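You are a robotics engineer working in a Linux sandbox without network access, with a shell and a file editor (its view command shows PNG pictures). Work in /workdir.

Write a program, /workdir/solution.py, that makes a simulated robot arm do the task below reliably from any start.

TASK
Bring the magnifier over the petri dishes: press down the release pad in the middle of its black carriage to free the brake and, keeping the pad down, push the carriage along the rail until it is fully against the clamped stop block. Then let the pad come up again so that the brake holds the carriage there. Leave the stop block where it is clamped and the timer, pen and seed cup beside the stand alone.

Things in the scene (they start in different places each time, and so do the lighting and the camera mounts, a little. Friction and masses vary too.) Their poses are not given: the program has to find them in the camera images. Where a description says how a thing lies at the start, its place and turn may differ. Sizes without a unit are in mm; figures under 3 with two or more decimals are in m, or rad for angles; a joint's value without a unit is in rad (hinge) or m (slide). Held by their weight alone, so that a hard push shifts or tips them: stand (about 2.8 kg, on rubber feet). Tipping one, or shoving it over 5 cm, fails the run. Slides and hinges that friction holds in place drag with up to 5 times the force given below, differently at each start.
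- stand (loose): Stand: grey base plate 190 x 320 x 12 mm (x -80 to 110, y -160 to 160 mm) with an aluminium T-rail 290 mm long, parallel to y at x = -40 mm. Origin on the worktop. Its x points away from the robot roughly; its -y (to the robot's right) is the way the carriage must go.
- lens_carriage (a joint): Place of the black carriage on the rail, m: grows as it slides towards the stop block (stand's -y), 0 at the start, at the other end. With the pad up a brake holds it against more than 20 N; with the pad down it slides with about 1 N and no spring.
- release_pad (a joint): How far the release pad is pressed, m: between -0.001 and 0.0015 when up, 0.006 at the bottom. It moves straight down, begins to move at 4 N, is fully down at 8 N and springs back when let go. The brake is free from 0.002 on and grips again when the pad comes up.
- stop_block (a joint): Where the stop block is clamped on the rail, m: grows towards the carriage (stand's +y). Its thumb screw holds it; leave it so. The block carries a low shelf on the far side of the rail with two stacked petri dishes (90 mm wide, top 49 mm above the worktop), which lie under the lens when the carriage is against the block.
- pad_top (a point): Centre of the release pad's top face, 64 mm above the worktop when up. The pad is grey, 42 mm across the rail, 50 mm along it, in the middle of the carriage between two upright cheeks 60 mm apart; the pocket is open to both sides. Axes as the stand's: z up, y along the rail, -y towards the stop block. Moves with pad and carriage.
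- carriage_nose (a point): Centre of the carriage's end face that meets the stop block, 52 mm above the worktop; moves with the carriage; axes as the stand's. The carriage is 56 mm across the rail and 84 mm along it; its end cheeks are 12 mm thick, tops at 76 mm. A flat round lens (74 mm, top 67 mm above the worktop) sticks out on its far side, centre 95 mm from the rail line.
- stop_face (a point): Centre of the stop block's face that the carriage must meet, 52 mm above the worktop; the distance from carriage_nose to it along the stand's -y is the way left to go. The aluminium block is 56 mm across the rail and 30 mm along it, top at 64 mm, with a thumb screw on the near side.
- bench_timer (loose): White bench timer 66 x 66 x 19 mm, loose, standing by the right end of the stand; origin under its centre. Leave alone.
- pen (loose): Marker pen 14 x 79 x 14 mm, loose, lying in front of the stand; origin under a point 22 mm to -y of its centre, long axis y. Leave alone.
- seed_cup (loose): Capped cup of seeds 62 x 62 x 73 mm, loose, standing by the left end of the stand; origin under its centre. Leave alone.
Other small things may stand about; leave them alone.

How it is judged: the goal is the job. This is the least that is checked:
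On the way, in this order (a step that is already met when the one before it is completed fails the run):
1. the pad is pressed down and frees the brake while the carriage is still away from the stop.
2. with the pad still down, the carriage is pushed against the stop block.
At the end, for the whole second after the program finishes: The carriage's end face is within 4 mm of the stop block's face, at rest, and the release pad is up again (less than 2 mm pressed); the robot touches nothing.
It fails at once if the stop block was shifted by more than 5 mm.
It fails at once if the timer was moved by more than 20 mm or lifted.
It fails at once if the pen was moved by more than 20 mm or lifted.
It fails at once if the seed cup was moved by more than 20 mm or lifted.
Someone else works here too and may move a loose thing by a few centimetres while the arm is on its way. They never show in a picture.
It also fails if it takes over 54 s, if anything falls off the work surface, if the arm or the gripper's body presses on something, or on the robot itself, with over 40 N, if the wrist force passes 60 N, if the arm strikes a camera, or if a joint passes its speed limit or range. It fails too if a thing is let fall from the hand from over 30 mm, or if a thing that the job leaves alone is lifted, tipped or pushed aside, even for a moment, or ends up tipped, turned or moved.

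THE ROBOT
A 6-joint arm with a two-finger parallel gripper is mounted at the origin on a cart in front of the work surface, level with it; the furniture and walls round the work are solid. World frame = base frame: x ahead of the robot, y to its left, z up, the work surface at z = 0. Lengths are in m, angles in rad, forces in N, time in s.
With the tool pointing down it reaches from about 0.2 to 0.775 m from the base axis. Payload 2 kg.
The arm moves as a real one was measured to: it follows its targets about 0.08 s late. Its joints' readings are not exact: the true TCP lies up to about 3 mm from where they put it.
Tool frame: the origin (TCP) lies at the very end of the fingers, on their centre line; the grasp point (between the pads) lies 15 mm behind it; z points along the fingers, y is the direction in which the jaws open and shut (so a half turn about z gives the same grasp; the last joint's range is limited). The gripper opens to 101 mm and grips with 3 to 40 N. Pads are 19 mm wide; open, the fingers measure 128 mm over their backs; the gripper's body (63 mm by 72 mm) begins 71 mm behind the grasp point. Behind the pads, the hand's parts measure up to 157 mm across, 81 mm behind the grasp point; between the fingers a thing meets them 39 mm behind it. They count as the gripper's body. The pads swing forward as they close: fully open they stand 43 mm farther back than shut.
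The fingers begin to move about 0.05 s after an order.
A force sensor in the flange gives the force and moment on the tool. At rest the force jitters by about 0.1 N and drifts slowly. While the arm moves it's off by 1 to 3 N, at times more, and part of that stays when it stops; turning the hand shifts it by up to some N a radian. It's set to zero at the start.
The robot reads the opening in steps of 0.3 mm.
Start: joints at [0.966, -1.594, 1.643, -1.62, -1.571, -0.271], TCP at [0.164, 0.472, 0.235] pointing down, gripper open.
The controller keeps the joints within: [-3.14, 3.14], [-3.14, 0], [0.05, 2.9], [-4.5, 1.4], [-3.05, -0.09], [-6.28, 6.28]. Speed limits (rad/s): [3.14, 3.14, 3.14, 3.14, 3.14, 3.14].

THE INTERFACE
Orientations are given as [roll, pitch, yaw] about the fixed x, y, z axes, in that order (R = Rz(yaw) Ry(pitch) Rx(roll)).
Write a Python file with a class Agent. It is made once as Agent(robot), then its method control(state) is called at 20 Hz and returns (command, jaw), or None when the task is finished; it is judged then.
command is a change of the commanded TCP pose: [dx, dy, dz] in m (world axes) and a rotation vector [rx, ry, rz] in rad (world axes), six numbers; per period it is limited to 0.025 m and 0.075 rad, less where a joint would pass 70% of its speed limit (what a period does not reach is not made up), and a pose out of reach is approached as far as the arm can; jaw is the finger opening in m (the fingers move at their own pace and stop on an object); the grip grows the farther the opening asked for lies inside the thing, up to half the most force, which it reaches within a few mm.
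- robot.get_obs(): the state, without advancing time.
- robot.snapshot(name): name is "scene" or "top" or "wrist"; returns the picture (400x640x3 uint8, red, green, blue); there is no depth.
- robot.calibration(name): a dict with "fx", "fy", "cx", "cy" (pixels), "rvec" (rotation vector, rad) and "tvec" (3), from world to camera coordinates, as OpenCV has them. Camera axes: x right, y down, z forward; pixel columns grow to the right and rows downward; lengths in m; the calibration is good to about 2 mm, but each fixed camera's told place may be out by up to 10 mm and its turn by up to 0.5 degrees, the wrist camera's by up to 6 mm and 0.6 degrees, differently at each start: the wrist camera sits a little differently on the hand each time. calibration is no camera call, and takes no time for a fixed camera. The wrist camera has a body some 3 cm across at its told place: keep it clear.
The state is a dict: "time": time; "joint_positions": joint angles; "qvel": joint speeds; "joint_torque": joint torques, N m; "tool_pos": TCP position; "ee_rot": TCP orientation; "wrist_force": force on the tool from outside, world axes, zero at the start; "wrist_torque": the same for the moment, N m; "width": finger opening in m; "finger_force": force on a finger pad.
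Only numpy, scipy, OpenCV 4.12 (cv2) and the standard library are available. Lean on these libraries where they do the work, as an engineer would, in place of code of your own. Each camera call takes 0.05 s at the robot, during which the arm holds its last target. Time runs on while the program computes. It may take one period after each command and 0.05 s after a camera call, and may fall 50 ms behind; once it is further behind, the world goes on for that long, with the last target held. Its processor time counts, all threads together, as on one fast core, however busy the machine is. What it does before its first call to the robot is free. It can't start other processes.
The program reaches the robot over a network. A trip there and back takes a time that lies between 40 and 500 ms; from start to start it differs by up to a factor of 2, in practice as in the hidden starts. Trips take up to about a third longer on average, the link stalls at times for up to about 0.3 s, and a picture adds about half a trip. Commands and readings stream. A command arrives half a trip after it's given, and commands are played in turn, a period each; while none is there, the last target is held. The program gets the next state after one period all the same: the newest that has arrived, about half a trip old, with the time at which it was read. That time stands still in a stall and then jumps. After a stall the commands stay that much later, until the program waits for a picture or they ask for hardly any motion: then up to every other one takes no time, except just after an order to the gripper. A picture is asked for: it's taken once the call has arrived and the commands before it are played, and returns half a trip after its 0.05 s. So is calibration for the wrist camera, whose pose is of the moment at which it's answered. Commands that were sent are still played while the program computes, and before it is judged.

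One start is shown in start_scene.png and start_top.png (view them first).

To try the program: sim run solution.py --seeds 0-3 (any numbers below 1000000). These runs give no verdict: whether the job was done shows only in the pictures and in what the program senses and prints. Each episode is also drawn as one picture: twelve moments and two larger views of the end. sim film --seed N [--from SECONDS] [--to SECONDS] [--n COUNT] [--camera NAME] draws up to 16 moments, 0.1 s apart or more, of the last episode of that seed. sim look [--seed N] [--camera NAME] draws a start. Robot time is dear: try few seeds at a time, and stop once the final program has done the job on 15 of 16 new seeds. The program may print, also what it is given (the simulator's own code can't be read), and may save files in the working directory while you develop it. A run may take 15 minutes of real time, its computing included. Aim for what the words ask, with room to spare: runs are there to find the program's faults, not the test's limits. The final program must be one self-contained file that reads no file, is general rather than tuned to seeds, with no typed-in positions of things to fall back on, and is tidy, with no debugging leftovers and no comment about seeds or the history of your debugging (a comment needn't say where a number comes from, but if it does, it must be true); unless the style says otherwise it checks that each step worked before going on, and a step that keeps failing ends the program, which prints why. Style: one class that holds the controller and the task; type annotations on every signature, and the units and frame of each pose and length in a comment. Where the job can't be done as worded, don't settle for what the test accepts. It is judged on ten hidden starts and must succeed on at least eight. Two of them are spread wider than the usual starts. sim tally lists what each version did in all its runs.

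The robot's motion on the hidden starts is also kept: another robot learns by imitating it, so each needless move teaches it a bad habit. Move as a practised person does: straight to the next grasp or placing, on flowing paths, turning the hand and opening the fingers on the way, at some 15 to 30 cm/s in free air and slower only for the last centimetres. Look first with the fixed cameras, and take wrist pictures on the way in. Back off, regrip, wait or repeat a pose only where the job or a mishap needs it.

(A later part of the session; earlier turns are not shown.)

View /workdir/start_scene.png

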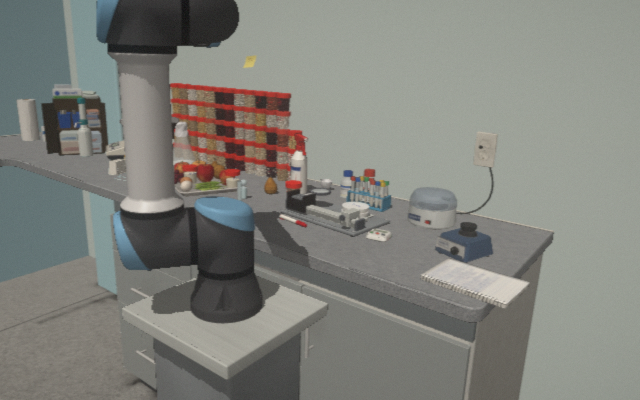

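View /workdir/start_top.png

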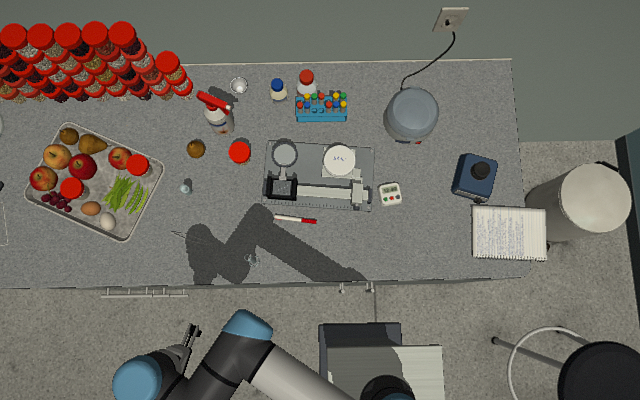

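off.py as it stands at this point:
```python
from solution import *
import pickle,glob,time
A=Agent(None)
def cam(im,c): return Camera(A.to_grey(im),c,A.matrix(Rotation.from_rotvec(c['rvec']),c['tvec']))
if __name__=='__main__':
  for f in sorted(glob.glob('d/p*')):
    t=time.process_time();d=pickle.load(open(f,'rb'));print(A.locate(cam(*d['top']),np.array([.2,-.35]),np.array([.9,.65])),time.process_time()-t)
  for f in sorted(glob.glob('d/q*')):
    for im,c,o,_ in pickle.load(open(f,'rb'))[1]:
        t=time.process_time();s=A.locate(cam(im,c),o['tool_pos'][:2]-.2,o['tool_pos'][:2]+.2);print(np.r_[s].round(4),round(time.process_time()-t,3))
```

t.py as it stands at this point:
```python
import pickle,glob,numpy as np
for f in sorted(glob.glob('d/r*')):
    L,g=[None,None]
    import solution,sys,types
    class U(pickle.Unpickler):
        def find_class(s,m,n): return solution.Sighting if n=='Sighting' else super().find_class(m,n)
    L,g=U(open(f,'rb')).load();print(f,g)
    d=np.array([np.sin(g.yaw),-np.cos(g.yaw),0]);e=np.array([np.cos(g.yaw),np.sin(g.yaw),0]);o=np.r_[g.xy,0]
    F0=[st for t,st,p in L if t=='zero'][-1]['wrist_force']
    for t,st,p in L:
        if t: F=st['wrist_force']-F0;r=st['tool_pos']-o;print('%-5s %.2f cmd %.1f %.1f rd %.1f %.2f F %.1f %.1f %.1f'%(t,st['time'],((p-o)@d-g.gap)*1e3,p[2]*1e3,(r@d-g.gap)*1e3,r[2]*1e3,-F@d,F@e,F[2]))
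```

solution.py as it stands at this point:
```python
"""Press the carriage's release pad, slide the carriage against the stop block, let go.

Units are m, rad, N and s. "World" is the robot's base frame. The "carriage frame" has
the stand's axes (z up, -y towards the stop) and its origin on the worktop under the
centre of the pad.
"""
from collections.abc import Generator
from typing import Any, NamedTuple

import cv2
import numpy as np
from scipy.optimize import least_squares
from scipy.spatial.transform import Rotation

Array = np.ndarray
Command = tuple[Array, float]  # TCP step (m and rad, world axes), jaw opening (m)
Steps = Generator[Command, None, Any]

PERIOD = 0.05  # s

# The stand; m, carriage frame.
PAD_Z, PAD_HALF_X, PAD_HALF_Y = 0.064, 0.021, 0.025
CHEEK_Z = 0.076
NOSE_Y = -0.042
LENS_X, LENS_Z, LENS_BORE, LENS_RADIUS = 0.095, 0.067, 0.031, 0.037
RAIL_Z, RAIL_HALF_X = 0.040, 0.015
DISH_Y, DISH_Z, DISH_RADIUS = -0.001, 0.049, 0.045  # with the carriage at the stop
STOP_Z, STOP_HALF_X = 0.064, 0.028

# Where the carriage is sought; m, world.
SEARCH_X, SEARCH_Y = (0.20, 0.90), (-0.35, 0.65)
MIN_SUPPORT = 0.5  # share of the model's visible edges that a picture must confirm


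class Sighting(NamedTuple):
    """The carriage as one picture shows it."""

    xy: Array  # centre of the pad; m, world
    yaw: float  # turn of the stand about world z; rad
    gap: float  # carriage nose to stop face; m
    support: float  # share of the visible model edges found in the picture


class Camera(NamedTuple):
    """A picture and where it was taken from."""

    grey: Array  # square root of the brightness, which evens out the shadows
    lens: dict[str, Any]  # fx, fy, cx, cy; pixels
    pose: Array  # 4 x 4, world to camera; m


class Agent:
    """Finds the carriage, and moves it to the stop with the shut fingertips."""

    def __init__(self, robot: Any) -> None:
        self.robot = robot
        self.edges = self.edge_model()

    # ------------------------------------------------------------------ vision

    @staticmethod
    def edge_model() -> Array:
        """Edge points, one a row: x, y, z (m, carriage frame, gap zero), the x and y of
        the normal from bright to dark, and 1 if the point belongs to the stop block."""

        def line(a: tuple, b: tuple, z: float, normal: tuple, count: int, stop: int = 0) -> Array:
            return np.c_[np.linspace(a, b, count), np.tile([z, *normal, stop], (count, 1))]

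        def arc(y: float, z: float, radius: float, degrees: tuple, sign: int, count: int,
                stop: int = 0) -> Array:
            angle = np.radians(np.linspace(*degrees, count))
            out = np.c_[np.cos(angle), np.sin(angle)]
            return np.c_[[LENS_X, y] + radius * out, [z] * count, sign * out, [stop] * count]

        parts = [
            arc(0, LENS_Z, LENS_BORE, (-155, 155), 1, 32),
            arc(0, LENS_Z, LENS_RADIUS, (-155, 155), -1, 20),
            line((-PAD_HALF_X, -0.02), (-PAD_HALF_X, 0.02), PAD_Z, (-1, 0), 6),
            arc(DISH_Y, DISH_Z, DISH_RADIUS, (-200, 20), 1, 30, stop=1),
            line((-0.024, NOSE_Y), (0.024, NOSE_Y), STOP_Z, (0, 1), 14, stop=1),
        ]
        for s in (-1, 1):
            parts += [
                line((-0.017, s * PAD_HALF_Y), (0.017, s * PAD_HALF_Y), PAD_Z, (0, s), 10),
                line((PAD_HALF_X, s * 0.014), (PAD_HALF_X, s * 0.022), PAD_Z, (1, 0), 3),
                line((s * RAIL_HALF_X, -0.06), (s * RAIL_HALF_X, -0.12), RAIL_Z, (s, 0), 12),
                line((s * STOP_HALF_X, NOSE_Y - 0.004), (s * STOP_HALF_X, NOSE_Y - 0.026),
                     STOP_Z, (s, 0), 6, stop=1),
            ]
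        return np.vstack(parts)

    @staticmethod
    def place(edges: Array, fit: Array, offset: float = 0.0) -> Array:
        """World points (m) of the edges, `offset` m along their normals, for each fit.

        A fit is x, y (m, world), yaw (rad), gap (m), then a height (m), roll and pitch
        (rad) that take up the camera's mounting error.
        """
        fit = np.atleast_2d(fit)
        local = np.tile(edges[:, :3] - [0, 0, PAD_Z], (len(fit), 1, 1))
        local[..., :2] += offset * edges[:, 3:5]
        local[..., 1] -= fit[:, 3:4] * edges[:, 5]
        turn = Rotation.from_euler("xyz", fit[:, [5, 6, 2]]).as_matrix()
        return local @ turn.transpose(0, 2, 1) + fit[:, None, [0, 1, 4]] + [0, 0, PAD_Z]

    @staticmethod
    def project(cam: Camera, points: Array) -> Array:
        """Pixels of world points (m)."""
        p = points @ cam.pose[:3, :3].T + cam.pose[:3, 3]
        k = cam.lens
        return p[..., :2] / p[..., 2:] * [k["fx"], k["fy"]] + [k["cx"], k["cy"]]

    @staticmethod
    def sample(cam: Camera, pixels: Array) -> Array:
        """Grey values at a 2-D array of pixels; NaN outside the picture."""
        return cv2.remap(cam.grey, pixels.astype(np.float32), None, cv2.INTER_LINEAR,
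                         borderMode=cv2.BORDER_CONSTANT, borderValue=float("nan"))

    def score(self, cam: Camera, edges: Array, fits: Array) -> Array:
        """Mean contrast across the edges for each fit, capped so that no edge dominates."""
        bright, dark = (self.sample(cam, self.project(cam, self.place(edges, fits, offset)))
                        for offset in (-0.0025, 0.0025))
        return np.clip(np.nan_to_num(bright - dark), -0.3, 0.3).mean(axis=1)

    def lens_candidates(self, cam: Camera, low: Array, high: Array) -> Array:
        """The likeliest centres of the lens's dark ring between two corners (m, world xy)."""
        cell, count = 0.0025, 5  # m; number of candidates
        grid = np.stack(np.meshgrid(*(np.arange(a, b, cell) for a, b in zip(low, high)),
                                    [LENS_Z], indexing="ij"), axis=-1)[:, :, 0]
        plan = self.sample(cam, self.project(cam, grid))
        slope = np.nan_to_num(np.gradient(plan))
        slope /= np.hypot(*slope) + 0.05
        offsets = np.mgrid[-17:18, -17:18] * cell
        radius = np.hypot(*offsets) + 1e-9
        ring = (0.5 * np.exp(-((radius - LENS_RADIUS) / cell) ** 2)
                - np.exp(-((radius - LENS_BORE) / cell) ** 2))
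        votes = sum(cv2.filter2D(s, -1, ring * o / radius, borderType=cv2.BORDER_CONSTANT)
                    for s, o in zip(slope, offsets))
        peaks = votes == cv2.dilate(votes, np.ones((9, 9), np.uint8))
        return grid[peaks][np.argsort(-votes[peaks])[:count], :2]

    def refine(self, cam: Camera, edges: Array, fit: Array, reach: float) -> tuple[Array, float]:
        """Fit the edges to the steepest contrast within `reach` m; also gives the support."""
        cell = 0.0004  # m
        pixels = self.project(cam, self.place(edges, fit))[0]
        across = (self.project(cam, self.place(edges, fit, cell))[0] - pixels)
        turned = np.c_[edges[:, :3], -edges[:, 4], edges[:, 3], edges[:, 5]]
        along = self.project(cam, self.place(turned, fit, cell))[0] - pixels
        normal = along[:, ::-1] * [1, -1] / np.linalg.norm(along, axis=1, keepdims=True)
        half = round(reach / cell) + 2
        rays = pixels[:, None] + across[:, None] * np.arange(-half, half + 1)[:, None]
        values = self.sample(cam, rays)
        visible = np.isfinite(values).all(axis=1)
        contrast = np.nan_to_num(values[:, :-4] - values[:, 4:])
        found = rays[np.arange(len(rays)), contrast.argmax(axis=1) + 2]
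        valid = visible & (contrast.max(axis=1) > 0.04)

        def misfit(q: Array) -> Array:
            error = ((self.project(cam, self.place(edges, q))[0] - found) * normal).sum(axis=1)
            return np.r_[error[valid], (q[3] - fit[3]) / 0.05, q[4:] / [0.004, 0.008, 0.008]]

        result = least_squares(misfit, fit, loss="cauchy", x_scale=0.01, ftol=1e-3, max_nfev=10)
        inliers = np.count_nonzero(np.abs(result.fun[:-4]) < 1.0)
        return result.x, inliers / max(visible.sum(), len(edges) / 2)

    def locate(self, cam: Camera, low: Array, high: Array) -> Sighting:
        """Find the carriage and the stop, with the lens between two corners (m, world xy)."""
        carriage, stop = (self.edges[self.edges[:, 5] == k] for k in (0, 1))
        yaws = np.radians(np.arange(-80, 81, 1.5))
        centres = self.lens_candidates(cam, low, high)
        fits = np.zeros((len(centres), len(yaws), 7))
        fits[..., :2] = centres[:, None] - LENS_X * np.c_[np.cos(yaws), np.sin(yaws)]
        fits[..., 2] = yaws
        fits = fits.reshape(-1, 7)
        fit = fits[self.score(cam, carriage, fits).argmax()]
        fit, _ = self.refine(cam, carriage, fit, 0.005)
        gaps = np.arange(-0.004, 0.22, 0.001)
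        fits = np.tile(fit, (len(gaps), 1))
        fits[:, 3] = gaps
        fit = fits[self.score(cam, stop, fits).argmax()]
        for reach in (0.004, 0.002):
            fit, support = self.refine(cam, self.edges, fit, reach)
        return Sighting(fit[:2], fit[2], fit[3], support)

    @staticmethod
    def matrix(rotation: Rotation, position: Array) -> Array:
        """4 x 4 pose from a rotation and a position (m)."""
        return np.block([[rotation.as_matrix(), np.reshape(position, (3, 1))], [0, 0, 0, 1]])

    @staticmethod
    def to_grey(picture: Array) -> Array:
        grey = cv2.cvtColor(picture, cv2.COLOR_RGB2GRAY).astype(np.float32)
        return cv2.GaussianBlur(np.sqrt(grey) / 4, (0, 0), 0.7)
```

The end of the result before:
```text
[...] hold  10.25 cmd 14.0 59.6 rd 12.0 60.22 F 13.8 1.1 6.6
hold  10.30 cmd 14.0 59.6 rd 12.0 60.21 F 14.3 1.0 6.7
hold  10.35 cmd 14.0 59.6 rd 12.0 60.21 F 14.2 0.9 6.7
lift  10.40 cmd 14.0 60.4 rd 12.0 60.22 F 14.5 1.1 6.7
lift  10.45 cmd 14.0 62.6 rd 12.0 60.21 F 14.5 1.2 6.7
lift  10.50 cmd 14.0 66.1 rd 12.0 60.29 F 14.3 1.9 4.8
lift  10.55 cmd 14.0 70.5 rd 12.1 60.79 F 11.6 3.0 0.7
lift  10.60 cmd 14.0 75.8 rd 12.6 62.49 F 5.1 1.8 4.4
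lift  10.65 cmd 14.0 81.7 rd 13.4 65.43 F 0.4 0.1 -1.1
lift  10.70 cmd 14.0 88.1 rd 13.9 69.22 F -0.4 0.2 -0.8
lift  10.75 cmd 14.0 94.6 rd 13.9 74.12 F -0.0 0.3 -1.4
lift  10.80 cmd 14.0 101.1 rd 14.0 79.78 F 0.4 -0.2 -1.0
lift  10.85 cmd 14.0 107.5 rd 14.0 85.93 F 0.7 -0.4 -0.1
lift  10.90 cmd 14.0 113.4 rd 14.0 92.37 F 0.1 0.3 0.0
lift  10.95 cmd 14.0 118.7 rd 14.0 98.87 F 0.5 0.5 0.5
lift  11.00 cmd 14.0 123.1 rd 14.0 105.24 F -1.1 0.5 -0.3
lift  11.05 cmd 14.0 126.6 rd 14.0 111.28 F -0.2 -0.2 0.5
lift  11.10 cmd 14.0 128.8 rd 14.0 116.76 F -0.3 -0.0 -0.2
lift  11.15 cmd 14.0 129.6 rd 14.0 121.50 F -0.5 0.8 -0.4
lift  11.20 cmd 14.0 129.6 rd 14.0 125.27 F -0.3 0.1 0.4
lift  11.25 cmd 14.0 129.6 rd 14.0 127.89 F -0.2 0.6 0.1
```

```bash
cd /workdir; cat > t.py <<'E'
from off import *
O=[]
for f in sorted(glob.glob('d/q*')):
    r=[]
    for im,c,o,o2 in pickle.load(open(f,'rb'))[1][:2]:
        C=cam(im,c);T=A.matrix(Rotation.from_euler('xyz',o2['ee_rot']),o2['tool_pos'])
        g=cv2.cvtColor(np.clip(C.grey*70,0,255).astype(np.uint8),cv2.COLOR_GRAY2BGR)
        g=cv2.resize(g[195:275,280:390],None,fx=4,fy=4,interpolation=cv2.INTER_CUBIC)
        P=np.array([[.0095,s*.0135,-h] for s in (-1,1) for h in (0,.01,.02,.03)])@T[:3,:3].T+T[:3,3]
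        for u in A.project(C,P): cv2.circle(g,tuple(((u-[280,195])*4+1.5).round().astype(int).tolist()),2,(0,0,255),-1)
        r.append(g)
    O.append(np.hstack(r))
cv2.imwrite('z.png',np.vstack([np.hstack(O[i:i+2]) for i in (0,2,4)]))
E
python3 t.py
```

View /workdir/z.png

View /workdir/pics/film_15_0.png

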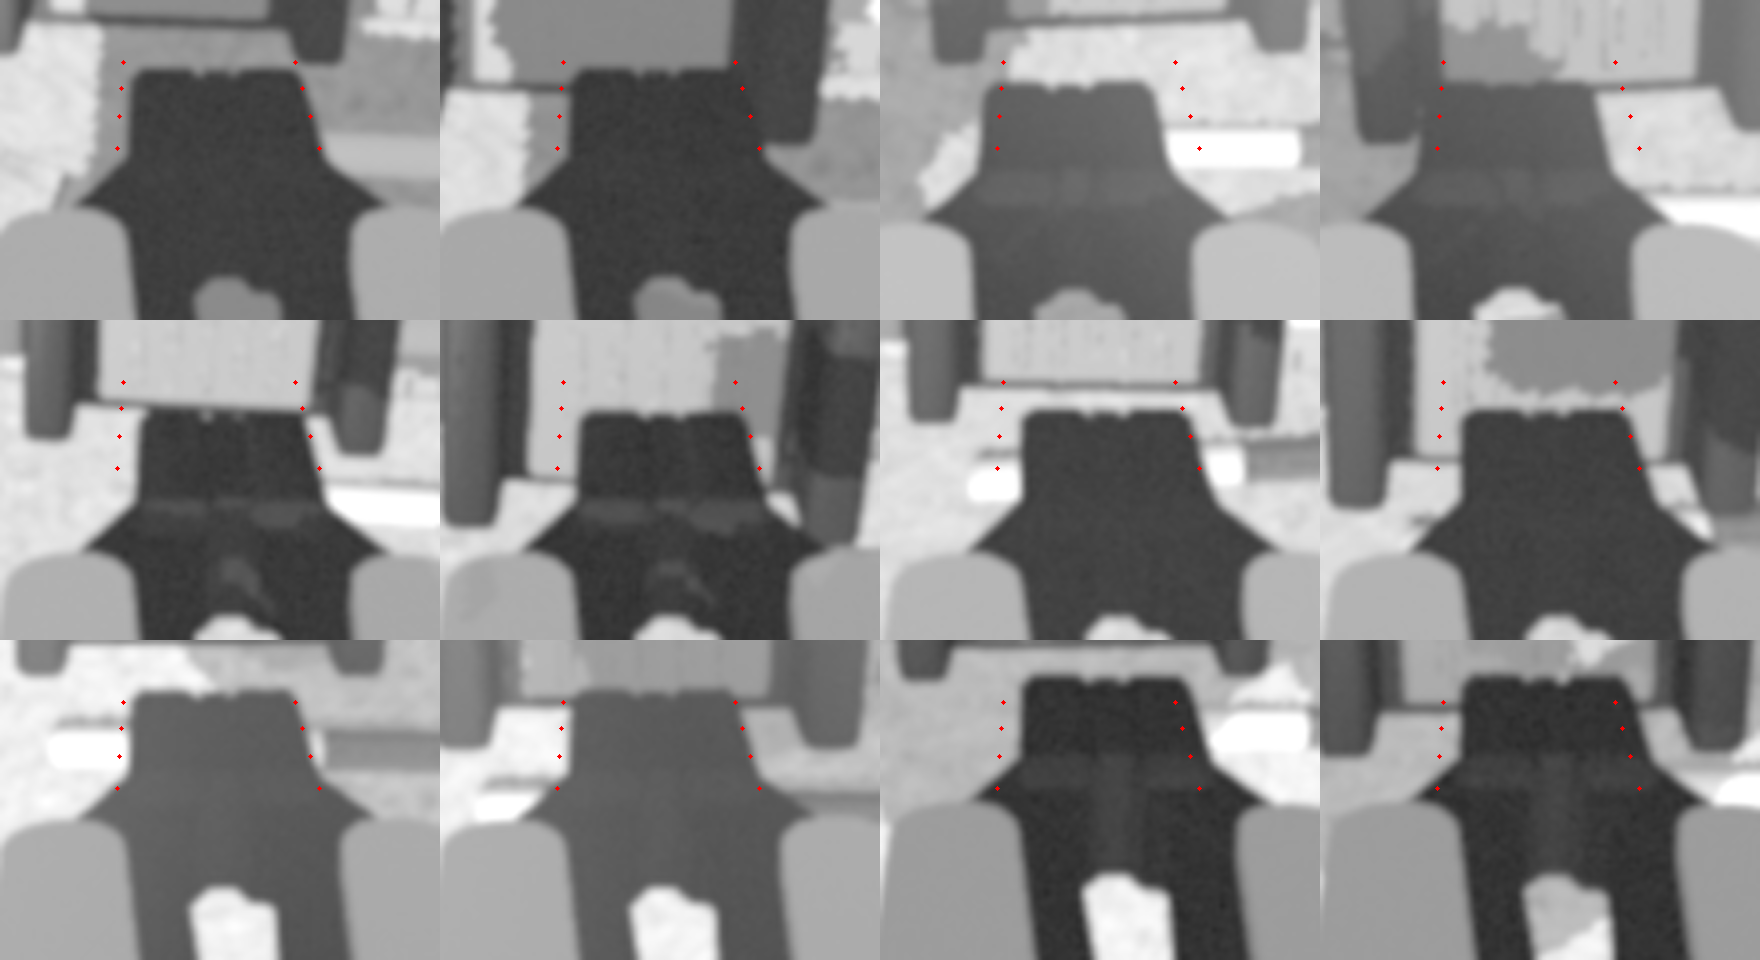

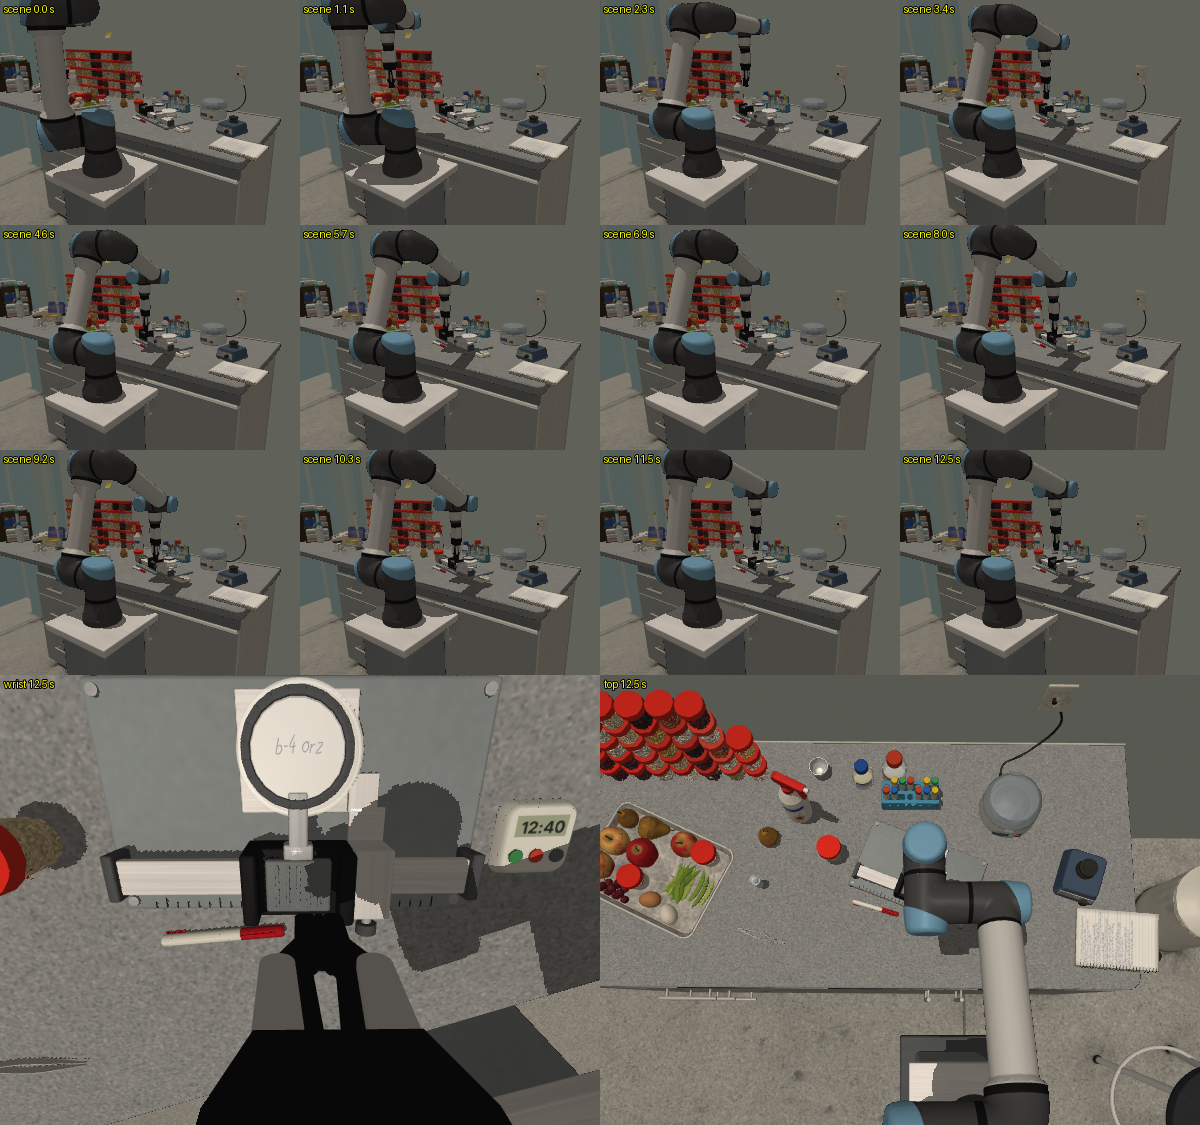

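```bash
cd /workdir; cp solution.py vision_v0.py; cat > solution.py <<'E'
"""Press the carriage's release pad, slide the carriage against the stop block, let go.

The top camera finds the stand; one wrist picture on the way in places the pad relative
to the fingertips. The shut fingertips press the pad and take the carriage along by
friction. At the stop they slip on the pad, which keeps the push gentle.

Units are m, rad, N and s. "World" is the robot's base frame. The "carriage frame" has
the stand's axes (z up, -y towards the stop) and its origin on the worktop under the
centre of the pad.
"""
from collections import deque
from collections.abc import Generator
from typing import Any

import cv2
import numpy as np
from scipy.optimize import least_squares
from scipy.spatial.transform import Rotation

Array = np.ndarray
Pair = tuple[float, float]
Command = tuple[Array, float]  # TCP step (m and rad, world axes), jaw opening (m)
Steps = Generator[Command, None, None]

PERIOD = 0.05  # s
ATTEMPTS = 3

# The stand's visible edges; m, carriage frame, with the carriage against the stop.
PAD_Z, PAD_HALF_X, PAD_HALF_Y = 0.064, 0.021, 0.025
LENS_X, LENS_Z, LENS_BORE, LENS_RADIUS = 0.095, 0.067, 0.031, 0.037
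RAIL_Z, RAIL_HALF_X = 0.040, 0.015
DISH_Y, DISH_Z, DISH_RADIUS = -0.002, 0.049, 0.045
STOP_Y, STOP_Z, STOP_HALF_X = -0.043, 0.064, 0.028
ANY_GAP = (-0.004, 0.190)  # m, carriage nose to stop face
TIP_HALF_X, TIP_HALF_Y = 0.0095, 0.0132  # the shut fingertips; m, tool frame

# Seeing.
WORKSPACE = np.array([[0.20, -0.40], [0.90, 0.70]])  # corners; m, world xy
MIN_SUPPORT = 0.55  # share of the visible model edges that a picture must confirm
SEATED_GAP = 0.002  # m, the widest gap in the last picture that counts as closed

# TCP heights; m, world.
TRAVEL_Z = 0.22  # clear of the glassware between the start and the stand
LOOK_Z = 0.13  # lens, pad and stop are all in the wrist camera's view
FEEL_Z = 0.079  # just above the cheeks
PAD_Z_RANGE = (0.056, 0.073)  # a touch counts as the pad between these

# Moving; m/s and m/s^2.
FREE_SPEED, SLIDE_SPEED, PRESS_SPEED, SEAT_SPEED = 0.28, 0.15, 0.020, 0.012
FREE_ACCEL, SLIDE_ACCEL = 0.6, 0.3

# Touching. A lead is how far the target may run ahead of the last reading, which bounds
# the force however late the readings come.
PRESS_DEPTH = 0.0057  # m of target below the first touch; the arm yields about 0.5 mm
BRAKE_FREE_DEPTH = 0.003  # m
PRESS_LEAD, SEAT_LEAD, CHEEK_LEAD = 0.0045, 0.003, 0.0016  # m
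MAX_SLIP = 0.018  # m, more than the fingertips can slip before they meet a cheek
TOUCH_FORCE, SEAT_FORCE = 2.0, 2.5  # N, rise that marks the pad and the stop
HARD_PRESS, HARD_PUSH = 18.0, 12.0  # N, more than pad and free carriage can explain


class Agent:
    """Finds the carriage and moves it to the stop; a failed step raises RuntimeError."""

    def __init__(self, robot: Any) -> None:
        self.robot = robot
        self.edges = self.edge_model()
        self.steps = self.task()
        self.state: dict[str, Any] = {}
        # The commanded TCP pose, which always points down.
        self.target = np.zeros(3)  # m, world
        self.target_yaw = 0.0  # rad about world z
        # The cameras and the latest picture.
        self.wrist_lens = np.eye(3)  # pixels
        self.wrist_mount = np.eye(4)  # tool frame to camera frame; m
        self.projection = np.eye(3, 4)  # world (m) to pixels
        self.grey = np.zeros((1, 1), np.float32)
        # The carriage as last seen.
        self.pad = np.zeros(2)  # centre of the pad; m, world xy
        self.yaw = 0.0  # turn of the stand; rad about world z
        self.gap = 0.0  # carriage nose to stop face; m
        self.free_force = np.zeros(3)  # reading just before the touch; N, world axes

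    def control(self, state: dict[str, Any]) -> Command | None:
        self.state = state
        return next(self.steps, None)

    # -------------------------------------------------------------------- task

    def task(self) -> Steps:
        self.target = np.array(self.state["tool_pos"])
        self.target_yaw = self.state["ee_rot"][2]
        self.wrist_lens, pose = self.calibration("wrist")
        self.wrist_mount = pose @ self.tool_pose()
        if not any(self.look_from_top() for _ in range(ATTEMPTS)):
            print("Stopped: the top camera does not show the stand.")
            return

        yield from self.glide([*self.pad, TRAVEL_Z], [*self.pad, LOOK_Z], self.yaw)
        seen = self.look_from_wrist((self.gap - 0.008, self.gap + 0.008))
        for _ in range(ATTEMPTS):
            try:
                if not seen:
                    yield from self.search()
                if self.gap > SEATED_GAP:
                    yield from self.press()
                    yield from self.slide()
                problem = ""
            except RuntimeError as error:
                problem = str(error)
            yield from self.rise(LOOK_Z)
            seen = self.look_from_wrist(ANY_GAP)
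            if seen and self.gap <= SEATED_GAP:
                print(f"Done: the carriage is at the stop (gap {self.gap * 1000:.1f} mm).")
                return
            print("Attempt failed:", problem or (f"{self.gap * 1000:.1f} mm are left to go"
                                                 if seen else "the carriage is not in view"))
        print(f"Stopped after {ATTEMPTS} failed attempts.")

    def search(self) -> Steps:
        """Look for a stand that has left the close view, from higher up."""
        yield from self.rise(TRAVEL_Z)
        if not self.look_from_wrist(ANY_GAP):
            raise RuntimeError("the wrist camera does not show the carriage")

    def press(self) -> Steps:
        """Come down between the cheeks, feel the pad, and press it until the brake is free."""
        yield from self.glide([*self.pad, self.target[2] - 0.012], [*self.pad, FEEL_Z],
                              self.yaw, end_speed=PRESS_SPEED, accel=SLIDE_ACCEL)
        free_forces = deque([self.state["wrist_force"]], maxlen=7)
        free_z, touch_z = self.state["tool_pos"][2], None  # m, world
        deadline = self.state["time"] + 8.0
        while self.state["time"] < deadline:
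            z = self.state["tool_pos"][2]
            self.free_force = np.median(free_forces, axis=0)
            load = self.load()[2]
            if load < TOUCH_FORCE:
                free_forces.append(self.state["wrist_force"])
                free_z, touch_z = z, None
            elif touch_z is None:
                touch_z = (free_z + z) / 2
            if load > HARD_PRESS:
                raise RuntimeError("the fingers met something hard instead of the pad")
            if free_z < PAD_Z_RANGE[0]:
                raise RuntimeError("the fingers missed the pad")

            if touch_z is not None and touch_z < PAD_Z_RANGE[1]:
                goal = touch_z - PRESS_DEPTH
                if z < touch_z - BRAKE_FREE_DEPTH and self.target[2] < goal + 1e-4:
                    return
            else:
                goal = min(free_z, FEEL_Z) - PRESS_LEAD
            yield self.step([*self.pad, max(goal, self.target[2] - PRESS_SPEED * PERIOD)])
        raise RuntimeError("the pad did not go down")

    def slide(self) -> Steps:
        """Take the carriage along the rail until the push rises above its drag."""
        way = np.array([np.sin(self.yaw), -np.cos(self.yaw), 0.0])  # the stand's -y; world
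        seat = self.target + self.gap * way  # TCP with the carriage at the stop; m, world
        drags, pad_loads = deque([0.0], maxlen=7), deque(maxlen=5)  # N

        def feel() -> Pair:
            """How far the TCP is past the seat (m), and the push along the rail (N)."""
            past, load = (self.state["tool_pos"] - seat) @ way, self.load()
            pad_loads.append(load[2])
            if len(pad_loads) == pad_loads.maxlen and max(pad_loads) < TOUCH_FORCE:
                raise RuntimeError("the fingers lost the pad")
            if past < -0.002:
                if -load @ way > HARD_PUSH:
                    raise RuntimeError("the carriage jammed before the stop")
                drags.append(-load @ way)
            return past, -load @ way

        near = seat - min(0.002, self.gap / 2) * way
        for command in self.glide((self.target + near) / 2, near, self.yaw, SLIDE_SPEED,
                                  SEAT_SPEED, SLIDE_ACCEL):
            yield command
            feel()

        deadline = self.state["time"] + 10.0
        while self.state["time"] < deadline:
            past, push = feel()
            if past > -0.001 and push > np.median(drags) + SEAT_FORCE:
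                return
            if past > MAX_SLIP:
                break
            # Well past the seat the fingertips have slipped, and the cheek will not yield.
            limit = max(SEAT_LEAD, past + CHEEK_LEAD)
            room = limit - (self.target - seat) @ way
            yield self.step(self.target + np.clip(room, 0, SEAT_SPEED * PERIOD) * way)
        raise RuntimeError("the stop was not felt")

    # ------------------------------------------------------------------ motion

    def load(self) -> Array:
        """Force on the fingertips; N, world axes."""
        return self.state["wrist_force"] - self.free_force

    def step(self, position: Array | list[float], yaw: float | None = None) -> Command:
        """The command that moves the target to a position (m, world) and yaw (rad), jaws shut."""
        turn = 0.0 if yaw is None else yaw - self.target_yaw
        shift = np.asarray(position) - self.target
        self.target = self.target + shift
        self.target_yaw += turn
        return np.r_[shift, 0.0, 0.0, turn], 0.0

    def glide(self, corner: Array | list[float], goal: Array | list[float], yaw: float,
              speed: float = FREE_SPEED, end_speed: float = 0.0,
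              accel: float = FREE_ACCEL) -> Steps:
        """From rest, follow a curve that rounds `corner` to `goal` (m, world), turning to
        `yaw` (rad) on the way."""
        u = np.linspace(0, 1, 400)[:, None]
        path = (1 - u) ** 2 * self.target + 2 * u * (1 - u) * corner + u ** 2 * goal
        pieces = np.linalg.norm(np.diff(path, axis=0), axis=1)
        done = np.cumsum(pieces) - pieces / 2
        if pieces.sum() < 1e-4:
            return
        speeds = np.minimum(speed, np.sqrt(np.minimum(
            2 * accel * done, end_speed ** 2 + 2 * accel * (pieces.sum() - done))))
        times = np.r_[0, np.cumsum(pieces / speeds)]
        shares = np.r_[0, np.cumsum(pieces)] / pieces.sum()
        poses = np.c_[path, self.target_yaw + shares * (yaw - self.target_yaw)]
        for t in np.linspace(0, times[-1], int(np.ceil(times[-1] / PERIOD)) + 1)[1:]:
            *position, turn = (np.interp(t, times, column) for column in poses.T)
            yield self.step(position, turn)

    def rise(self, z: float) -> Steps:
        """Straight up to a height (m, world), unless the hand is above it."""
        goal = np.r_[self.target[:2], max(z, self.target[2])]
        yield from self.glide((self.target + goal) / 2, goal, self.target_yaw)

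    # ----------------------------------------------------------------- cameras

    @staticmethod
    def matrix(rotation: Rotation, position: Array) -> Array:
        """4 x 4 pose from a rotation and a position (m)."""
        return np.block([[rotation.as_matrix(), np.reshape(position, (3, 1))], [0, 0, 0, 1]])

    def tool_pose(self) -> Array:
        """Tool frame to world; 4 x 4, m."""
        return self.matrix(Rotation.from_euler("xyz", self.state["ee_rot"]), self.state["tool_pos"])

    def calibration(self, name: str) -> tuple[Array, Array]:
        """A camera's matrix (pixels) and its pose (4 x 4, world to camera; m)."""
        c = self.robot.calibration(name)
        lens = np.array([[c["fx"], 0, c["cx"]], [0, c["fy"], c["cy"]], [0, 0, 1]])
        return lens, self.matrix(Rotation.from_rotvec(c["rvec"]), c["tvec"])

    def snapshot(self, name: str) -> None:
        """Take a picture; the square root of its brightness evens out the shadows."""
        grey = cv2.cvtColor(self.robot.snapshot(name), cv2.COLOR_RGB2GRAY).astype(np.float32)
        self.state = self.robot.get_obs()
        self.grey = cv2.GaussianBlur(np.sqrt(grey) / 4, (0, 0), 0.7)

    def look_from_top(self) -> bool:
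        lens, pose = self.calibration("top")
        self.snapshot("top")
        self.projection = lens @ pose[:3]
        return self.locate(WORKSPACE, ANY_GAP)

    def look_from_wrist(self, gaps: Pair) -> bool:
        """Locate the carriage near the hand, with the gap between two bounds (m)."""
        self.snapshot("wrist")
        self.projection = self.wrist_lens @ (self.true_mount() @ np.linalg.inv(self.tool_pose()))[:3]
        return self.locate(self.state["tool_pos"][:2] + [[-0.2], [0.2]], gaps)

    def true_mount(self) -> Array:
        """The wrist camera's mount (tool frame to camera frame; m), shifted sideways so
        that the dark shut fingertips lie where the picture shows them."""
        outline = np.array(
            [[TIP_HALF_X, s * TIP_HALF_Y, -h, 0, s, 0]
             for s in (-1, 1) for h in np.linspace(0.003, 0.028, 12)]
            + [[TIP_HALF_X, y, 0, 1, 0, 0] for y in np.linspace(-0.011, 0.011, 12)])
        span = np.arange(-0.009, 0.0091, 0.0005)
        shifts = np.stack(np.meshgrid(span, span, [0.0]), axis=-1).reshape(-1, 1, 3)

        def grey_at(offset: float) -> Array:
            points = outline[:, :3] + offset * outline[:, 3:]
            seen = points @ self.wrist_mount[:3, :3].T + self.wrist_mount[:3, 3] + shifts
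            pixels = seen @ self.wrist_lens.T
            return self.sample(pixels[..., :2] / pixels[..., 2:])

        contrast = np.clip(grey_at(0.0008) - grey_at(-0.0008), -0.5, 0.5).mean(axis=1)
        mount = self.wrist_mount.copy()
        if contrast.max() > 0.15:
            mount[:3, 3] += shifts[contrast.argmax(), 0]
        return mount

    def project(self, points: Array) -> Array:
        """Pixels of world points (m) in the latest picture."""
        pixels = points @ self.projection[:, :3].T + self.projection[:, 3]
        return pixels[..., :2] / pixels[..., 2:]

    def sample(self, pixels: Array) -> Array:
        """Grey values at a 2-D array of pixels; NaN outside the picture."""
        return cv2.remap(self.grey, pixels.astype(np.float32), None, cv2.INTER_LINEAR,
                         borderMode=cv2.BORDER_CONSTANT, borderValue=float("nan"))

    # ------------------------------------------------------- finding the stand

    @staticmethod
    def edge_model() -> Array:
        """Edge points, one a row: x, y, z (m, carriage frame, gap zero), the x and y of
        the normal from bright to dark, and 1 if the point belongs to the stop block."""

        def line(a: Pair, b: Pair, z: float, normal: Pair, count: int, stop: int = 0) -> Array:
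            return np.c_[np.linspace(a, b, count), np.tile([z, *normal, stop], (count, 1))]

        def arc(y: float, z: float, radius: float, degrees: Pair, sign: int, count: int,
                stop: int = 0) -> Array:
            angle = np.radians(np.linspace(*degrees, count))
            out = np.c_[np.cos(angle), np.sin(angle)]
            return np.c_[[LENS_X, y] + radius * out, [z] * count, sign * out, [stop] * count]

        parts = [
            arc(0, LENS_Z, LENS_BORE, (-155, 155), 1, 32),
            arc(0, LENS_Z, LENS_RADIUS, (-155, 155), -1, 20),
            line((-PAD_HALF_X, -0.02), (-PAD_HALF_X, 0.02), PAD_Z, (-1, 0), 6),
            arc(DISH_Y, DISH_Z, DISH_RADIUS, (-200, 20), 1, 30, stop=1),
            line((-0.024, STOP_Y), (0.024, STOP_Y), STOP_Z, (0, 1), 14, stop=1),
        ]
        for s in (-1, 1):
            parts += [
                line((-0.017, s * PAD_HALF_Y), (0.017, s * PAD_HALF_Y), PAD_Z, (0, s), 10),
                line((PAD_HALF_X, s * 0.014), (PAD_HALF_X, s * 0.022), PAD_Z, (1, 0), 3),
                line((s * RAIL_HALF_X, -0.06), (s * RAIL_HALF_X, -0.12), RAIL_Z, (s, 0), 12),
                line((s * STOP_HALF_X, STOP_Y - 0.003), (s * STOP_HALF_X, STOP_Y - 0.025),
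                     STOP_Z, (s, 0), 6, stop=1),
            ]
        return np.vstack(parts)

    def edge_pixels(self, edges: Array, fits: Array, offset: float = 0.0) -> Array:
        """Pixels of the edges, `offset` m along their normals, for each fit.

        A fit is the pad's x and y (m, world), the yaw (rad) and the gap (m), then a
        height (m), roll and pitch (rad) that take up the camera's mounting error.
        """
        fits = np.atleast_2d(fits)
        local = np.tile(edges[:, :3] - [0, 0, PAD_Z], (len(fits), 1, 1))
        local[..., :2] += offset * edges[:, 3:5]
        local[..., 1] -= fits[:, 3:4] * edges[:, 5]
        turn = Rotation.from_euler("xyz", fits[:, [5, 6, 2]]).as_matrix()
        origin = fits[:, None, [0, 1, 4]] + [0, 0, PAD_Z]
        return self.project(local @ turn.transpose(0, 2, 1) + origin)

    def best_fit(self, edges: Array, fits: Array) -> Array:
        """The fit with most contrast across the edges, capped so that no edge dominates."""
        bright, dark = (self.sample(self.edge_pixels(edges, fits, offset))
                        for offset in (-0.0025, 0.0025))
        return fits[np.clip(np.nan_to_num(bright - dark), -0.3, 0.3).mean(axis=1).argmax()]

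    def lens_candidates(self, area: Array) -> Array:
        """The five likeliest centres of the lens's dark ring in an area (m, world xy)."""
        cell = 0.0025  # m
        axes = (np.arange(low, high, cell) for low, high in area.T)
        grid = np.stack(np.meshgrid(*axes, [LENS_Z], indexing="ij"), axis=-1)[:, :, 0]
        slope = np.nan_to_num(np.gradient(self.sample(self.project(grid))))
        slope /= np.hypot(*slope) + 0.05
        offsets = np.mgrid[-17:18, -17:18] * cell
        radius = np.hypot(*offsets) + 1e-9
        ring = (0.5 * np.exp(-((radius - LENS_RADIUS) / cell) ** 2)
                - np.exp(-((radius - LENS_BORE) / cell) ** 2))
        votes = sum(cv2.filter2D(s, -1, ring * o / radius, borderType=cv2.BORDER_CONSTANT)
                    for s, o in zip(slope, offsets))
        peaks = votes == cv2.dilate(votes, np.ones((9, 9), np.uint8))
        return grid[peaks][np.argsort(-votes[peaks])[:5], :2]

    def refine(self, edges: Array, fit: Array, reach: float) -> tuple[Array, float]:
        """Move a fit onto the steepest contrast within `reach` m of each edge point; also
        gives the share of the visible points that then lie within a pixel of it."""
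        cell = 0.0004  # m
        pixels = self.edge_pixels(edges, fit)[0]
        across = self.edge_pixels(edges, fit, cell)[0] - pixels
        tangents = np.c_[edges[:, :3], -edges[:, 4], edges[:, 3], edges[:, 5]]
        along = self.edge_pixels(tangents, fit, cell)[0] - pixels
        normal = along[:, ::-1] * [1, -1] / np.linalg.norm(along, axis=1, keepdims=True)
        half = round(reach / cell) + 2
        rays = pixels[:, None] + across[:, None] * np.arange(-half, half + 1)[:, None]
        values = self.sample(rays)
        visible = np.isfinite(values).all(axis=1)
        contrast = np.nan_to_num(values[:, :-4] - values[:, 4:])
        found = rays[np.arange(len(rays)), contrast.argmax(axis=1) + 2]
        valid = visible & (contrast.max(axis=1) > 0.04)

        def misfit(q: Array) -> Array:
            error = ((self.edge_pixels(edges, q)[0] - found) * normal).sum(axis=1)
            return np.r_[error[valid], (q[3] - fit[3]) / 0.05, q[4:] / [0.004, 0.008, 0.008]]

        result = least_squares(misfit, fit, loss="cauchy", x_scale=0.01, ftol=1e-3, max_nfev=10)
        inliers = np.count_nonzero(np.abs(result.fun[:-4]) < 1.0)
        return result.x, inliers / max(visible.sum(), len(edges) / 2)

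    def locate(self, area: Array, gaps: Pair) -> bool:
        """Update pad, yaw and gap from the latest picture, if it shows the stand with its
        lens in `area` (corners; m, world xy) and a gap between two bounds (m)."""
        carriage, stop = (self.edges[self.edges[:, 5] == k] for k in (0, 1))
        centres = self.lens_candidates(area)
        yaws = np.radians(np.arange(-80, 81, 1.5))
        fits = np.zeros((len(centres), len(yaws), 7))
        fits[..., :2] = centres[:, None] - LENS_X * np.c_[np.cos(yaws), np.sin(yaws)]
        fits[..., 2] = yaws
        fit, _ = self.refine(carriage, self.best_fit(carriage, fits.reshape(-1, 7)), 0.005)

        choices = np.arange(*gaps, 0.001)
        fits = np.tile(fit, (len(choices), 1))
        fits[:, 3] = choices
        fit, _ = self.refine(self.edges, self.best_fit(stop, fits), 0.004)
        fit, support = self.refine(self.edges, fit, 0.002)
        if support < MIN_SUPPORT:
            return False
        self.pad, self.yaw, self.gap = fit[:2], fit[2], fit[3]
        return True
E
cat > devtail.py <<'E'

import pickle as _pk
_Base=Agent
class _R:
    def __init__(s,r): s.r=r; s.pics=[]
    def get_obs(s): return s.r.get_obs()
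    def calibration(s,n):
        c=s.r.calibration(n); s.pics.append(('cal',n,c)); return c
    def snapshot(s,n):
        im=s.r.snapshot(n); s.pics.append(('pic',n,im,s.r.get_obs())); return im
class Agent(_Base):
    def __init__(s,r): super().__init__(_R(r)); s.log=[]; s.tag='go'; s.key=None
    def refine(s,*a):
        o=super().refine(*a); s.sup=o[1]; return o
    def true_mount(s):
        m=super().true_mount(); s.sh=(m-s.wrist_mount)[:2,3]*1e3; return m
    def locate(s,*a):
        o=super().locate(*a); print('t %.2f'%s.state['time'],o,'pad',(s.pad*1e3).round(1),'yaw %.3f gap %.1f sup %.2f'%(s.yaw,s.gap*1e3,s.sup),np.round(getattr(s,'sh',0),1))
        if s.key is None: s.key='%d_%d'%(s.pad[0]*1e3,s.gap*1e4)
        return o
    def press(s):
        s.tag='press'; yield from super().press()
    def slide(s):
        s.tag='slide'; n=len(s.log); s.seen=(s.pad,s.yaw,s.gap); t0=s.state['time']
        yield from super().slide()
        d=np.array([np.sin(s.yaw),-np.cos(s.yaw),0]);e=np.array([np.cos(s.yaw),np.sin(s.yaw),0])
        F=np.array([l[1]['wrist_force']-s.free_force for l in s.log[n:]]);o=np.r_[s.pad,0]
        print('slide t %.2f-%.2f z %.1f Fz %.1f/%.1f/%.1f drag %.1f lat %.1f endF %.1f past rd %.1f cmd %.1f'%(t0,s.state['time'],s.target[2]*1e3,F[:,2].min(),np.median(F[:,2]),F[:,2].max(),np.median(-F@d),abs(F@e).max(),-F[-1]@d,((s.state['tool_pos']-o)@d-s.gap)*1e3,((s.target-o)@d-s.gap)*1e3))
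    def rise(s,z):
        s.tag='rise'; yield from super().rise(z)
    def control(s,st):
        o=super().control(st); s.log.append((s.tag,st,s.target.copy(),s.free_force.copy()))
        if o is None: print('key',s.key); _pk.dump((s.log,s.robot.pics,getattr(s,'seen',None)),open('/workdir/d/s%s.pkl'%s.key,'wb'))
        return o
E
cat > show.py <<'E'
import pickle,sys,numpy as np
L,P,(pad,yaw,gap)=pickle.load(open('d/s%s.pkl'%sys.argv[1],'rb'))
d=np.array([np.sin(yaw),-np.cos(yaw),0]);e=np.array([np.cos(yaw),np.sin(yaw),0]);o=np.r_[pad,0];F0=L[-1][3];q=L[0][2]
for t,st,p,_ in L:
    F=st['wrist_force']-F0;r=st['tool_pos']-o;print('%-5s %.2f v %3.0f cmd %.1f %.1f rd %.1f %.1f F %.1f %.1f %.1f'%(t,st['time'],np.linalg.norm(p-q)*2e4,((p-o)@d-gap)*1e3,p[2]*1e3,(r@d-gap)*1e3,r[2]*1e3,-F@d,F@e,F[2]));q=p
E
cat solution.py devtail.py > dev.py; sim run dev.py --seeds 3-6
```

```text
seed 3: ran (8.11 s)
  peaks (forces smoothed over 0.04 s; joint_speed as a share of its limit): {'wrist_N': 9.18, 'joint_speed': 0.19}
  printed:
    t 0.20 True pad [430.5 263.3] yaw 0.319 gap 165.1 sup 0.98 0
    t 2.16 True pad [431.2 271. ] yaw 0.306 gap 164.6 sup 0.92 [1.5 1.5]
    slide t 3.96-5.91 z 59.9 Fz 5.5/6.5/7.2 drag 1.3 lat 4.9 endF 1.2 past rd 0.8 cmd 2.8
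    t 6.78 True pad [482.2 113.8] yaw 0.315 gap 0.1 sup 0.73 [1.  1.5]
    Done: the carriage is at the stop (gap 0.1 mm).
    key 430_1651
seed 4: ran (8.48 s)
  peaks (forces smoothed over 0.04 s; joint_speed as a share of its limit): {'wrist_N': 7.79, 'joint_speed': 0.19}
  printed:
    t 0.26 True pad [488.1 240.4] yaw -0.266 gap 120.1 sup 0.97 0
    t 2.47 True pad [493.8 236.7] yaw -0.271 gap 121.0 sup 0.95 [ 0.5 -2. ]
    slide t 4.52-6.22 z 61.6 Fz 4.6/5.5/6.5 drag 1.8 lat 2.6 endF 1.7 past rd 0.7 cmd 3.0
    t 7.13 True pad [462.3 120.2] yaw -0.261 gap 0.5 sup 0.82 [ 1.  -1.5]
    Done: the carriage is at the stop (gap 0.5 mm).
    key 488_1200
seed 5: ran (8.73 s)
  peaks (forces smoothed over 0.04 s; joint_speed as a share of its limit): {'wrist_N': 8.64, 'joint_speed': 0.2}
  printed:
    t 0.18 True pad [591.5 266.1] yaw -0.416 gap 167.5 sup 0.96 0
    t 2.59 True pad [592.4 265.2] yaw -0.429 gap 168.2 sup 0.90 [ 2.  -3.5]
    slide t 4.49-6.54 z 60.6 Fz 4.6/5.6/6.9 drag 2.3 lat 6.6 endF 3.9 past rd 1.0 cmd 3.0
    t 7.40 True pad [524.9 111.2] yaw -0.418 gap 0.3 sup 0.75 [ 2.5 -3. ]
    Done: the carriage is at the stop (gap 0.3 mm).
    key 591_1674
seed 6: ran (8.06 s)
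  peaks (forces smoothed over 0.04 s; joint_speed as a share of its limit): {'wrist_N': 9.35, 'joint_speed': 0.18}
  printed:
    t 0.23 True pad [526.7 265.8] yaw 0.056 gap 89.1 sup 0.95 0
    t 2.48 True pad [528.9 267.5] yaw 0.038 gap 88.5 sup 0.93 [2.5 3. ]
    slide t 4.33-5.83 z 60.1 Fz 6.0/6.7/7.4 drag 1.2 lat 2.2 endF 1.4 past rd 1.0 cmd 3.0
    t 6.71 True pad [532.7 179. ] yaw 0.047 gap 0.4 sup 0.80 [3. 3.]
    Done: the carriage is at the stop (gap 0.4 mm).
    key 526_891
seed 3 drawn, picture: /workdir/pics/film_19_3.png
seed 4 drawn, picture: /workdir/pics/film_19_4.png
seed 5 drawn, picture: /workdir/pics/film_19_5.png
seed 6 drawn, picture: /workdir/pics/film_19_6.png
4 run
```

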